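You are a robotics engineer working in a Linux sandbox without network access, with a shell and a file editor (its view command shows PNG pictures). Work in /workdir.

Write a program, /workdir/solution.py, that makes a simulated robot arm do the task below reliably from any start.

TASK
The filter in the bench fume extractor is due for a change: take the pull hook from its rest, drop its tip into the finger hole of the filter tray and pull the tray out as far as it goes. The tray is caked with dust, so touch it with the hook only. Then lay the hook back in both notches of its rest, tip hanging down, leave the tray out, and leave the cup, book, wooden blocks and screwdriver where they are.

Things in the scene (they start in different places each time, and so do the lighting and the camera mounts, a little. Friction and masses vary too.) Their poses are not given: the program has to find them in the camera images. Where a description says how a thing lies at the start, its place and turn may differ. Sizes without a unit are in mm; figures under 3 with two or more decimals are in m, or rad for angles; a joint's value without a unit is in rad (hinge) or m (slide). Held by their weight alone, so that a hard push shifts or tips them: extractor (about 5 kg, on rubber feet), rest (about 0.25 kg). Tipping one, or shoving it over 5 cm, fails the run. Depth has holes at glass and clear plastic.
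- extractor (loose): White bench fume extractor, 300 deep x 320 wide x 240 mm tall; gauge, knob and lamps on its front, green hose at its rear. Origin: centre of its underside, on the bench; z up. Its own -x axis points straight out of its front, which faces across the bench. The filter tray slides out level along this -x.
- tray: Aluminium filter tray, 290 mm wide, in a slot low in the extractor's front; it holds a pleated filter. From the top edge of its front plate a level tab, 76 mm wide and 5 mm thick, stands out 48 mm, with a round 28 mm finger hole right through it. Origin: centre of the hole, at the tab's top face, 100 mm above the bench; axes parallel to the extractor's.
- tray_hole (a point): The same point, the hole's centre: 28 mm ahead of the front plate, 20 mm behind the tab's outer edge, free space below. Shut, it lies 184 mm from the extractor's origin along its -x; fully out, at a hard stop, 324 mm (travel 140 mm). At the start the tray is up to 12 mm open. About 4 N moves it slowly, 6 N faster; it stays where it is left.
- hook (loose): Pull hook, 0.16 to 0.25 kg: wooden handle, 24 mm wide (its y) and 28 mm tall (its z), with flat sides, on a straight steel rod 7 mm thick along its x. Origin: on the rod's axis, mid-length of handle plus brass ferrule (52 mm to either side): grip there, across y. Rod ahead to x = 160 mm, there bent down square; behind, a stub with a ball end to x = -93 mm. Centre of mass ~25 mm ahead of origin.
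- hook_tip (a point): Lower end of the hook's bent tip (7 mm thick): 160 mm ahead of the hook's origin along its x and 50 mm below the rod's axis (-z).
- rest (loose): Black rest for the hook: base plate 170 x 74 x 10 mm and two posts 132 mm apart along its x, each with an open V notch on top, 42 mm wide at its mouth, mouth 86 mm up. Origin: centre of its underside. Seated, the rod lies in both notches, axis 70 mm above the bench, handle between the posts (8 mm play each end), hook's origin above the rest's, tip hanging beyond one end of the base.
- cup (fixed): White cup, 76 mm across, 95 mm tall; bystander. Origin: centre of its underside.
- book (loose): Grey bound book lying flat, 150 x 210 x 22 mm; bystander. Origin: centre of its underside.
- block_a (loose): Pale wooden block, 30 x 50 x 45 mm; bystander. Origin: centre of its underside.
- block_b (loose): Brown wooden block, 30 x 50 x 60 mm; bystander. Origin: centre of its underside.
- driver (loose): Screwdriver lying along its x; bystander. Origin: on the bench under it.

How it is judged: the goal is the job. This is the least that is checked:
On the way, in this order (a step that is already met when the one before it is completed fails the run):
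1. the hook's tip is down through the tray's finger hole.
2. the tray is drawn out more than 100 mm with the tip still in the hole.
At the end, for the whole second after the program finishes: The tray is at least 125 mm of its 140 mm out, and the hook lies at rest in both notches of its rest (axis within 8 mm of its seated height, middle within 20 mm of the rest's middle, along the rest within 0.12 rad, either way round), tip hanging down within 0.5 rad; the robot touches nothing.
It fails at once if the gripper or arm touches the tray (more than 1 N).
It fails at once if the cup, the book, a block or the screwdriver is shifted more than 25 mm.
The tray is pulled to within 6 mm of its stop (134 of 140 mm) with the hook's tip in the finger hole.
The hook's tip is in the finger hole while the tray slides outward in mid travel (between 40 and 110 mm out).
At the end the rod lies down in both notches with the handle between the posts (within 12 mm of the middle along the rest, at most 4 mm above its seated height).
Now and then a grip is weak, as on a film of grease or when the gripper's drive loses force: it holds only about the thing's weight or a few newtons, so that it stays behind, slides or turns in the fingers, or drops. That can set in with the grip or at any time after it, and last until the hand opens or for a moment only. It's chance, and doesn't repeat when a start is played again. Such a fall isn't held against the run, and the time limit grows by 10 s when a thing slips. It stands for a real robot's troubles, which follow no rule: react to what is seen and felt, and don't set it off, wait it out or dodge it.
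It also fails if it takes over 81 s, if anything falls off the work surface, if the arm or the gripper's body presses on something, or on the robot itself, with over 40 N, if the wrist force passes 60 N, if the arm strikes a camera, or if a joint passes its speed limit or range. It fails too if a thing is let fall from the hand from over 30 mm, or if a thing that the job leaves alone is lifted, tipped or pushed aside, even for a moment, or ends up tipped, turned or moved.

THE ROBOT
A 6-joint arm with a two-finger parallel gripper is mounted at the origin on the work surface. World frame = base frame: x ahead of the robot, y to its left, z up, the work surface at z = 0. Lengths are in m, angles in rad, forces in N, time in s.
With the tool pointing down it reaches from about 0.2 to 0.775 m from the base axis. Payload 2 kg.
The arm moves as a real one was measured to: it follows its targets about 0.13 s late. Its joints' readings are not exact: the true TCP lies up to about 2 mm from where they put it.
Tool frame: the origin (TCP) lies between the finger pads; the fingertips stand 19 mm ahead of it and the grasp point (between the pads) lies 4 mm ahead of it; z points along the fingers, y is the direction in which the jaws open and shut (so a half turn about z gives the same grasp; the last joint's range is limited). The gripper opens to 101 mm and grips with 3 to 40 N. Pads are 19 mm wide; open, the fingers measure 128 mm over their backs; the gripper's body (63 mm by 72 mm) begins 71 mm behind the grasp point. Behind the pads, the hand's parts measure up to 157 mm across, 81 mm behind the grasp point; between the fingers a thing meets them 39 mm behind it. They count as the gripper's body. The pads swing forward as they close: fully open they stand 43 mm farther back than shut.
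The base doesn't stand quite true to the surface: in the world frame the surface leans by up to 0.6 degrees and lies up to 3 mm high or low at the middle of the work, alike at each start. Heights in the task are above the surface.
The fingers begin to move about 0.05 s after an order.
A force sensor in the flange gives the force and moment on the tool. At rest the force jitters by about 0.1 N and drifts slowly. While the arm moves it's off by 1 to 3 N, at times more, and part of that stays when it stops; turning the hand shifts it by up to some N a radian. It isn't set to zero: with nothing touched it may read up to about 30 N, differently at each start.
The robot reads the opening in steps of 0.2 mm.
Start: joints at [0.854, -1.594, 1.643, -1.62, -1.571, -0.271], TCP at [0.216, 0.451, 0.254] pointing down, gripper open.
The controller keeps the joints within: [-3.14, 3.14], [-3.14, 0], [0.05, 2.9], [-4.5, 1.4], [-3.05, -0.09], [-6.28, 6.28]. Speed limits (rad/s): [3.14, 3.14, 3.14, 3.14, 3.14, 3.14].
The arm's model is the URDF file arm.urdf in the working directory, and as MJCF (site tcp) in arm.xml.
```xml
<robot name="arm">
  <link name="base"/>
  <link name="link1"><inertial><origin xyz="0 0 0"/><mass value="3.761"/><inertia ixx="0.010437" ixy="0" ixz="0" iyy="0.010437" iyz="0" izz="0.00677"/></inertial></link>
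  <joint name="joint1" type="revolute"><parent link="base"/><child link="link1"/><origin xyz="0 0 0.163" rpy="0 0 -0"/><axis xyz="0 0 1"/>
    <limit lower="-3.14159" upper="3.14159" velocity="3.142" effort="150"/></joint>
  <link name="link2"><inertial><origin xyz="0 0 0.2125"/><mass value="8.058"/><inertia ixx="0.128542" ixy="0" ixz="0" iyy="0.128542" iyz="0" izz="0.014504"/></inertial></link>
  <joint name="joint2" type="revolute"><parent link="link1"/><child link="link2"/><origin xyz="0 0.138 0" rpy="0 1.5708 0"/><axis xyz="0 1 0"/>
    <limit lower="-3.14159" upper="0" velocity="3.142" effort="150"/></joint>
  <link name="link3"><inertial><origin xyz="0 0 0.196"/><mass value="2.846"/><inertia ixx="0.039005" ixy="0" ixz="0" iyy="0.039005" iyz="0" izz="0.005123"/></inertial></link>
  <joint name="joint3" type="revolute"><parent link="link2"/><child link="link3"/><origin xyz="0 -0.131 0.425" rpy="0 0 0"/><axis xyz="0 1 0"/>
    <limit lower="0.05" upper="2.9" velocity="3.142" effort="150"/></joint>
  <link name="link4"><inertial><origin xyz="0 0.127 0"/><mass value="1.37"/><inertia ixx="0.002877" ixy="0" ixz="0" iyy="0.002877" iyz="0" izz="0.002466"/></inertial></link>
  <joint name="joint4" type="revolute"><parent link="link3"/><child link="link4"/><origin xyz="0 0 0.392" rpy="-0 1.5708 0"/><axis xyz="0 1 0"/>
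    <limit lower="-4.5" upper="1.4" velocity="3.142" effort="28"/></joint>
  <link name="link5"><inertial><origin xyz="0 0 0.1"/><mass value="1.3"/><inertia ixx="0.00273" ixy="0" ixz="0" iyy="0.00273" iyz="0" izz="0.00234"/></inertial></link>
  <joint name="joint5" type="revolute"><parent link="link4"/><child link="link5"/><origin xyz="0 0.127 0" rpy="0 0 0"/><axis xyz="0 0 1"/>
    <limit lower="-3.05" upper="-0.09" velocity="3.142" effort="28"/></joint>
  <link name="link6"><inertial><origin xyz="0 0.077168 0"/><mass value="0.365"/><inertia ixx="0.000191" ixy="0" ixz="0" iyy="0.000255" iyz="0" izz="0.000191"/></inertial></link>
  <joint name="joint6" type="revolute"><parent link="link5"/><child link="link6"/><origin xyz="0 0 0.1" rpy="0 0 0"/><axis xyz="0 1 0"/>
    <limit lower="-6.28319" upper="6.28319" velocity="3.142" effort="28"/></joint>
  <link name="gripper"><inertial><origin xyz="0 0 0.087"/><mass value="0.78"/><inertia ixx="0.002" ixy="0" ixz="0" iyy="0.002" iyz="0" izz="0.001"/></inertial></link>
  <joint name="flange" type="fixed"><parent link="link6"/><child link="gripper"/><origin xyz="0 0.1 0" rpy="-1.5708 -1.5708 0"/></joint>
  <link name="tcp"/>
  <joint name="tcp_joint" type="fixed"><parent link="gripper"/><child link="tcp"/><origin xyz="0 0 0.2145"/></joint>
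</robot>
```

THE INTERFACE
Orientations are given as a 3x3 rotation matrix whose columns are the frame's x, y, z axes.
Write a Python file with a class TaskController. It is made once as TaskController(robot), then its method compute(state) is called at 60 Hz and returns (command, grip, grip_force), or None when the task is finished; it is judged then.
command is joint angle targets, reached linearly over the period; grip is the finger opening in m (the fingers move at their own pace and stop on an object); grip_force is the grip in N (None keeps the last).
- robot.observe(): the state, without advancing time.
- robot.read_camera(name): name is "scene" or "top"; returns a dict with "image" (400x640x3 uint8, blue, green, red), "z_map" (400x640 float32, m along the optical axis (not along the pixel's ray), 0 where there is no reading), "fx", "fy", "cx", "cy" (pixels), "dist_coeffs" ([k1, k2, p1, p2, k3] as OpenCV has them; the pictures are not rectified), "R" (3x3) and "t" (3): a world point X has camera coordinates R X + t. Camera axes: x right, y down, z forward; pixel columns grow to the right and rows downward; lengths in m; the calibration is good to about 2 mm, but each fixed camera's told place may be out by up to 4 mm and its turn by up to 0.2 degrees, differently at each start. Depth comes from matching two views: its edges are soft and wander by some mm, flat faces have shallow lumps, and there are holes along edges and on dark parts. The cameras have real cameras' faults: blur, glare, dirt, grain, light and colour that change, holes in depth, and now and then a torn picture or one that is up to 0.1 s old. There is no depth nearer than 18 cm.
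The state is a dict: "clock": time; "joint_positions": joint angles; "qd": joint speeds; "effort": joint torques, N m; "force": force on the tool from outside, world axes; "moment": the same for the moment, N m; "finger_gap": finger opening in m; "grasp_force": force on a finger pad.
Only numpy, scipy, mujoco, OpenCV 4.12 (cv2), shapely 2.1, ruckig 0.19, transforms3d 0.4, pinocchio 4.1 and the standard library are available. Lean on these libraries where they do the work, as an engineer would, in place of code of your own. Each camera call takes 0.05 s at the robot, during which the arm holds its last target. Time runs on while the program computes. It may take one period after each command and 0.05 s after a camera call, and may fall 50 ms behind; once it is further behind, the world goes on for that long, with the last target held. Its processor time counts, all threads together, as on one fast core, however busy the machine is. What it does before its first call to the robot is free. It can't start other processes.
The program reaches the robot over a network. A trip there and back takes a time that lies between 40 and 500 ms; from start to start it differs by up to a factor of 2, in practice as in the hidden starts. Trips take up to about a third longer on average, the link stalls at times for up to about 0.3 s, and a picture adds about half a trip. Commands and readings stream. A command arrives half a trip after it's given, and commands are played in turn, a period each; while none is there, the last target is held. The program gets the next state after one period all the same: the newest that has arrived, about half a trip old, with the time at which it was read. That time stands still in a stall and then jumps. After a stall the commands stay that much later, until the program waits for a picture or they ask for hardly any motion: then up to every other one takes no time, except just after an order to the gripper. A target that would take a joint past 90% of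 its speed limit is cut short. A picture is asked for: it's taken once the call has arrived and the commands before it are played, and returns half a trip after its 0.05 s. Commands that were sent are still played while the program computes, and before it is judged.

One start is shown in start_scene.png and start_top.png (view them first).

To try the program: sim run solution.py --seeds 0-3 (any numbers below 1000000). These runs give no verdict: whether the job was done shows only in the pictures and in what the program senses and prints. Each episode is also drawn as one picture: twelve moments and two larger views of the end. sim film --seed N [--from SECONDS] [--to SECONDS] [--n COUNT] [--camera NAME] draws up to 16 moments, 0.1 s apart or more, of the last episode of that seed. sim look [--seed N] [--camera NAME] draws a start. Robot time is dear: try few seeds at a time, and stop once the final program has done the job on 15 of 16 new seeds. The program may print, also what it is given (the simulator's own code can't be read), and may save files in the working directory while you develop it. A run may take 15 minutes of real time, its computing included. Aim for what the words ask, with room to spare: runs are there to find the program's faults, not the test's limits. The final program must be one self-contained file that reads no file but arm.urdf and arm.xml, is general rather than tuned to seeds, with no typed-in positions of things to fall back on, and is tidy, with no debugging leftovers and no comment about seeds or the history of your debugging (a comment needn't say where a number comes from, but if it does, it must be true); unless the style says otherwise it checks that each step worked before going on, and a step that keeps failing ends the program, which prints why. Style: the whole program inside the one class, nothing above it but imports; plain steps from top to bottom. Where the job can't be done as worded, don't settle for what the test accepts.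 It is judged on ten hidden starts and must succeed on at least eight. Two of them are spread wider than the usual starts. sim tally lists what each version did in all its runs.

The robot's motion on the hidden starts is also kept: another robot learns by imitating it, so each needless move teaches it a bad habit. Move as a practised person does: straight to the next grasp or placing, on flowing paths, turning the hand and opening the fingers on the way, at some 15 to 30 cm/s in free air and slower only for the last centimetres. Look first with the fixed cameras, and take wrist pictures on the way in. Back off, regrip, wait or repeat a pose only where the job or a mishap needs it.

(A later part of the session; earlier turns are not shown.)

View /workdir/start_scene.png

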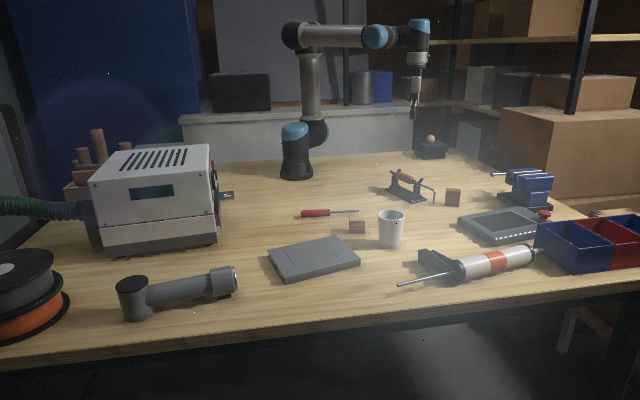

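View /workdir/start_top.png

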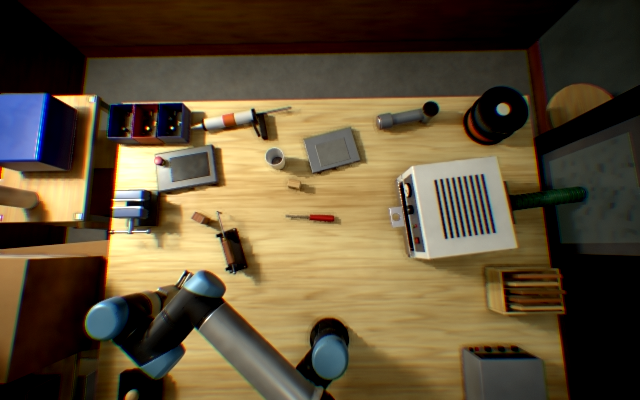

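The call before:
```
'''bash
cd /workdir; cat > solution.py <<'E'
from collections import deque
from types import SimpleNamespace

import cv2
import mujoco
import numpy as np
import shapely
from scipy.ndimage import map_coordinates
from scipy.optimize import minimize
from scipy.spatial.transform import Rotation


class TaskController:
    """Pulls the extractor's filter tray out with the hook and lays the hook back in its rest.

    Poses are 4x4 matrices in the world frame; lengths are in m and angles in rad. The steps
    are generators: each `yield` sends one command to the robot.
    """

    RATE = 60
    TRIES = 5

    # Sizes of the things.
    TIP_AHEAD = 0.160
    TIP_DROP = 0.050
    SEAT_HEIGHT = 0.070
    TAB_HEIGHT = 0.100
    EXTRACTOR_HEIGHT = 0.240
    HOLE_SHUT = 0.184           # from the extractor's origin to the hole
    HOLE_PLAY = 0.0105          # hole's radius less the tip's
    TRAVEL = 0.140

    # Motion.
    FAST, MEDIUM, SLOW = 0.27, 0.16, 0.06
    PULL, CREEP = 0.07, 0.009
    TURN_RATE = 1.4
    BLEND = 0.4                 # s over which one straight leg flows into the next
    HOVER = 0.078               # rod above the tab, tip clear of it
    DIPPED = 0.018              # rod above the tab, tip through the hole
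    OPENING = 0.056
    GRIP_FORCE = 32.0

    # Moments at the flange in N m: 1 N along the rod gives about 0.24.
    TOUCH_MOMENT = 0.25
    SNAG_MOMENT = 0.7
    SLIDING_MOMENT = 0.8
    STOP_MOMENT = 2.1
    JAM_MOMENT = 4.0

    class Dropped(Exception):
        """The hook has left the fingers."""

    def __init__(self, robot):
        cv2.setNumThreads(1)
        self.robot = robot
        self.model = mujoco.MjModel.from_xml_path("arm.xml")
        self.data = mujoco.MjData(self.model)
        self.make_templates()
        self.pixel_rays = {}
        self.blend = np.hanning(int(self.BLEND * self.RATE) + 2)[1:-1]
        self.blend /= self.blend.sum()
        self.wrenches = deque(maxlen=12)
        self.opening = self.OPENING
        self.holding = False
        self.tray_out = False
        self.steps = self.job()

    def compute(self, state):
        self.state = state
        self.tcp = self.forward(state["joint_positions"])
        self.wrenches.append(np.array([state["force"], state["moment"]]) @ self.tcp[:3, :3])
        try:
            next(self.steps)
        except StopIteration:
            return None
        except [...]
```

View /workdir/a.png

```text
[510.1 229.1  10.3] [ 567.1 -205.9  -90.9] [ 1.  -3.2] [0.6, 0.69, 0.7] [-0.0065 -0.0556] 0.27 -2.007128639793479
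[510.4 229.2   9.7] [ 566.9 -206.6  -90.7] [ 1.9 -1.8] [0.62, 0.7, 0.7] [-0.009  -0.2024] 0.24 -2.007128639793479
[510.5 228.7   9.6] [ 566.8 -206.5  -90.7] [ 1.2 -3.1] [0.62, 0.7, 0.7] [-0.0038  0.0068] 0.25 -2.007128639793479

[407.9 401.9   3.1] [ 420.5 -115.8  -84. ] [0.8 0.1] [0.61, 0.72, 0.73] [-0.0067 -0.2272] 0.25 1.8325957145940461
[407.7 401.8   2.8] [ 421.2 -115.5  -84.2] [-0.3  1. ] [0.61, 0.68, 0.72] [-0.0041  0.0202] 0.24 1.8325957145940461
[408.2 401.7   3.2] [ 421.5 -116.2  -84. ] [0.4 2.3] [0.63, 0.68, 0.72] [-0.004  -0.0167] 0.23 1.8325957145940461

[487.7 210.2  -7.1] [ 479.7 -229.5 -100. ] [-6.1 -0.3] [0.62, 0.69, 0.71] [-0.0013 -0.0735] 0.25 -1.3089969389957472
[487.3 211.3 173.5] [ 479.  -230.3 -100. ] [-5.1 -1.2] [0.57, 0.7, 0.73] [0.0009 0.0852] 0.25 0.0
[487.6 211.1  -7.2] [ 478.  -230.2 -100.2] [-5.4 -0.3] [0.58, 0.69, 0.7] [-0.0002 -0.061 ] 0.25 -1.1344640137963142

[416.8 272.9   3.2] [ 575.6 -187.4 -101.1] [-5.6  0.3] [0.62, 0.73, 0.69] [-0.0051 -0.0243] 0.25 -2.530727415391778
[417.8 271.9   3.6] [ 575.4 -186.8 -101. ] [-6.1  0.7] [0.63, 0.73, 0.68] [-0.0039  0.0054] 0.26 -2.530727415391778
[417.5 272.7   3.2] [ 575.5 -187.6 -101.2] [-5.7  0.2] [0.64, 0.72, 0.69] [-0.0023  0.0893] 0.26 -2.530727415391778

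[450.7 403.  -15.4] [ 488.6 -174.1  -96.3] [ 3.2 -0.2] [0.61, 0.71, 0.69] [-0.004  -0.0301] 0.26 0.0
[450.4 403.5 -15.8] [ 489.8 -173.8  -96.2] [3.4 1.8] [0.64, 0.71, 0.7] [-0.0024 -0.0177] 0.25 0.0
[450.6 403.  -15.5] [ 489.5 -174.5  -96.9] [ 4.  -0.8] [0.64, 0.68, 0.68] [-0.0089  0.1371] 0.24 0.0

[465.1 243.6  -7.7] [ 505.7 -172.6 -101.2] [-4.2 -0.1] [0.6, 0.72, 0.71] [-0.0048 -0.0378] 0.23 0.0
[465.9 243.7  -7.8] [ 505.8 -172.2 -101.6] [-4.8 -1.1] [0.59, 0.71, 0.71] [-0.005  -0.0886] 0.23 0.0
[465.6 243.   -7.7] [ 505.9 -172.5 -101.6] [-4.  -1.1] [0.6, 0.72, 0.71] [-0.003 -0.073] 0.24 0.2617993877991494

[450.1 288.5  14.5] [ 589.1 -238.3 -100.1] [-1.9  0.4] [0.65, 0.7, 0.71] [-0.0089  0.3407] 0.22 0.0
[448.9 288.4  13.8] [ 589.5 -237.9 -100.1] [-2.   1.1] [0.65, 0.71, 0.71] [-0.0057 -0.0832] 0.23 0.0
[450.4 289.2  14.3] [ 589.1 -237.9 -100.2] [-2.4 -0.3] [0.64, 0.71, 0.74] [-0.0079 -0.1376] 0.24 0.0

[489.5 226.4  12.3] [ 594.6 -186.5  -97.1] [-0.   0.8] [0.62, 0.73, 0.68] [-0.0029  0.0621] 0.22 -0.2617993877991494
[489.2 225.9  12.5] [ 595.  -187.   -97.4] [0.2 0.4] [0.64, 0.74, 0.72] [-0.0012 -0.066 ] 0.22 -0.2617993877991494
[489.9 225.6  12.6] [ 593.9 -186.7  -97.3] [-0.2 -0.6] [0.63, 0.72, 0.74] [-0.002   0.0118] 0.22 0.0

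data/x_back_17 [491.1 -11.8  39.6 -85.1 -23.   55. ] False [0.65, 0.15, 0.41, 0.41, 0.41, 0.61] [ 0.4 -2.9  0. ] [-118.6    0.2    0. ] 0.37
    grip [-0.028  0.     0.002] 0.056 0 2
data/x_back_17 [490.7  -8.2  36.4 -86.6 -29.5 -50. ] False [0.64, 0.15, 0.39, 0.38, 0.38, 0.58] [ 1. -1.  0.] [-119.2   -1.1    0. ] 0.34
    grip [-0.014  0.     0.002] 0.056 0 1
data/x_carry_1 [583.2   4.8  12.  -96.   -0.  -90. ] False [0.67, 0.11, 0.43, 0.42, 0.42, 0.54] [-1.4 -1.3  0. ] [-4.2  0.5  0. ] 0.39
    grip [ 0.    -0.009  0.   ] 0.056 1.5707963267948966 0
data/x_carry_1 [582.6   2.2  13.8 -96.6  -4.3 -90. ] False [0.69, 0.17, 0.45, 0.44, 0.44, 0.61] [1.3 0.7 0. ] [-4.3  0.8  0. ] 0.37
    grip [ 0.     -0.0072  0.    ] 0.056 1.5707963267948966 0
data/x_carry_1 [485.7 118.   21.8 -68.6  -8.5   0. ] False [0.69, 0.13, 0.51, 0.51, 0.51, 0.65] [-1.  -1.8  0. ] [-1.9  0.3  0. ] 0.39
    grip [0.    0.    0.002] 0.056 0 0
data/x_carry_1 [ 487.5  117.7   22.7  -68.7   -4.3 -180. ] False [0.69, 0.13, 0.51, 0.51, 0.51, 0.67] [-0.   0.6  0. ] [-2.2  1.3  0. ] 0.37
    grip [ 0.    -0.    -0.002] 0.056 3.141592653589793 0
data/x_pull_17 [617.9  11.3  37.2 -97.8 -18.8   0. ] False [0.64, 0.13, 0.41, 0.4, 0.4, 0.49] [-3.2 -6.5  0. ] [-45.4  -0.2   0. ] 0.38
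    grip [0.    0.    0.002] 0.056 0 0
data/x_pull_17 [616.8  12.5  41.8 -97.5 -20.9   0. ] False [0.67, 0.13, 0.38, 0.38, 0.38, 0.58] [2.7 2.9 0. ] [-46.1  -0.3   0. ] 0.36
    grip [0.    0.    0.002] 0.056 0 2
data/x_weak_17 [ 624.9  -38.5   20.1 -100.    -6.6    0. ] False [0.67, 0.13, 0.47, 0.46, 0.46, 0.61] [-1.7 -0.2  0. ] [-2.7  0.5  0. ] 0.41
    grip [0.    0.    0.002] 0.056 0 0
data/x_weak_17 [ 625.2  -37.6   20.8 -101.1   -9.7    0. ] False [0.69, 0.13, 0.46, 0.45, 0.45, 0.63] [-0.4 -0.2  0. ] [-2.5 -1.1  0. ] 0.37
    grip [0.    0.    0.002] 0.056 0 1
data/x_weakpul [434.1 -37.4  38.6 -87.7 -25.9   0. ] False [0.64, 0.13, 0.47, 0.48, 0.48, 0.66] [0.7 2.9 0. ] [-137.1   -0.4    0. ] 0.41
    grip [0.    0.    0.002] 0.056 0 0
data/x_weakpul [434.1 -40.8  39.7 -87.6 -23.7   0. ] False [0.64, 0.12, 0.44, 0.44, 0.44, 0.61] [ 0.1 -1.7  0. ] [-134.6   -1.2    0. ] 0.38
    grip [0.    0.    0.002] 0.056 0 0
```

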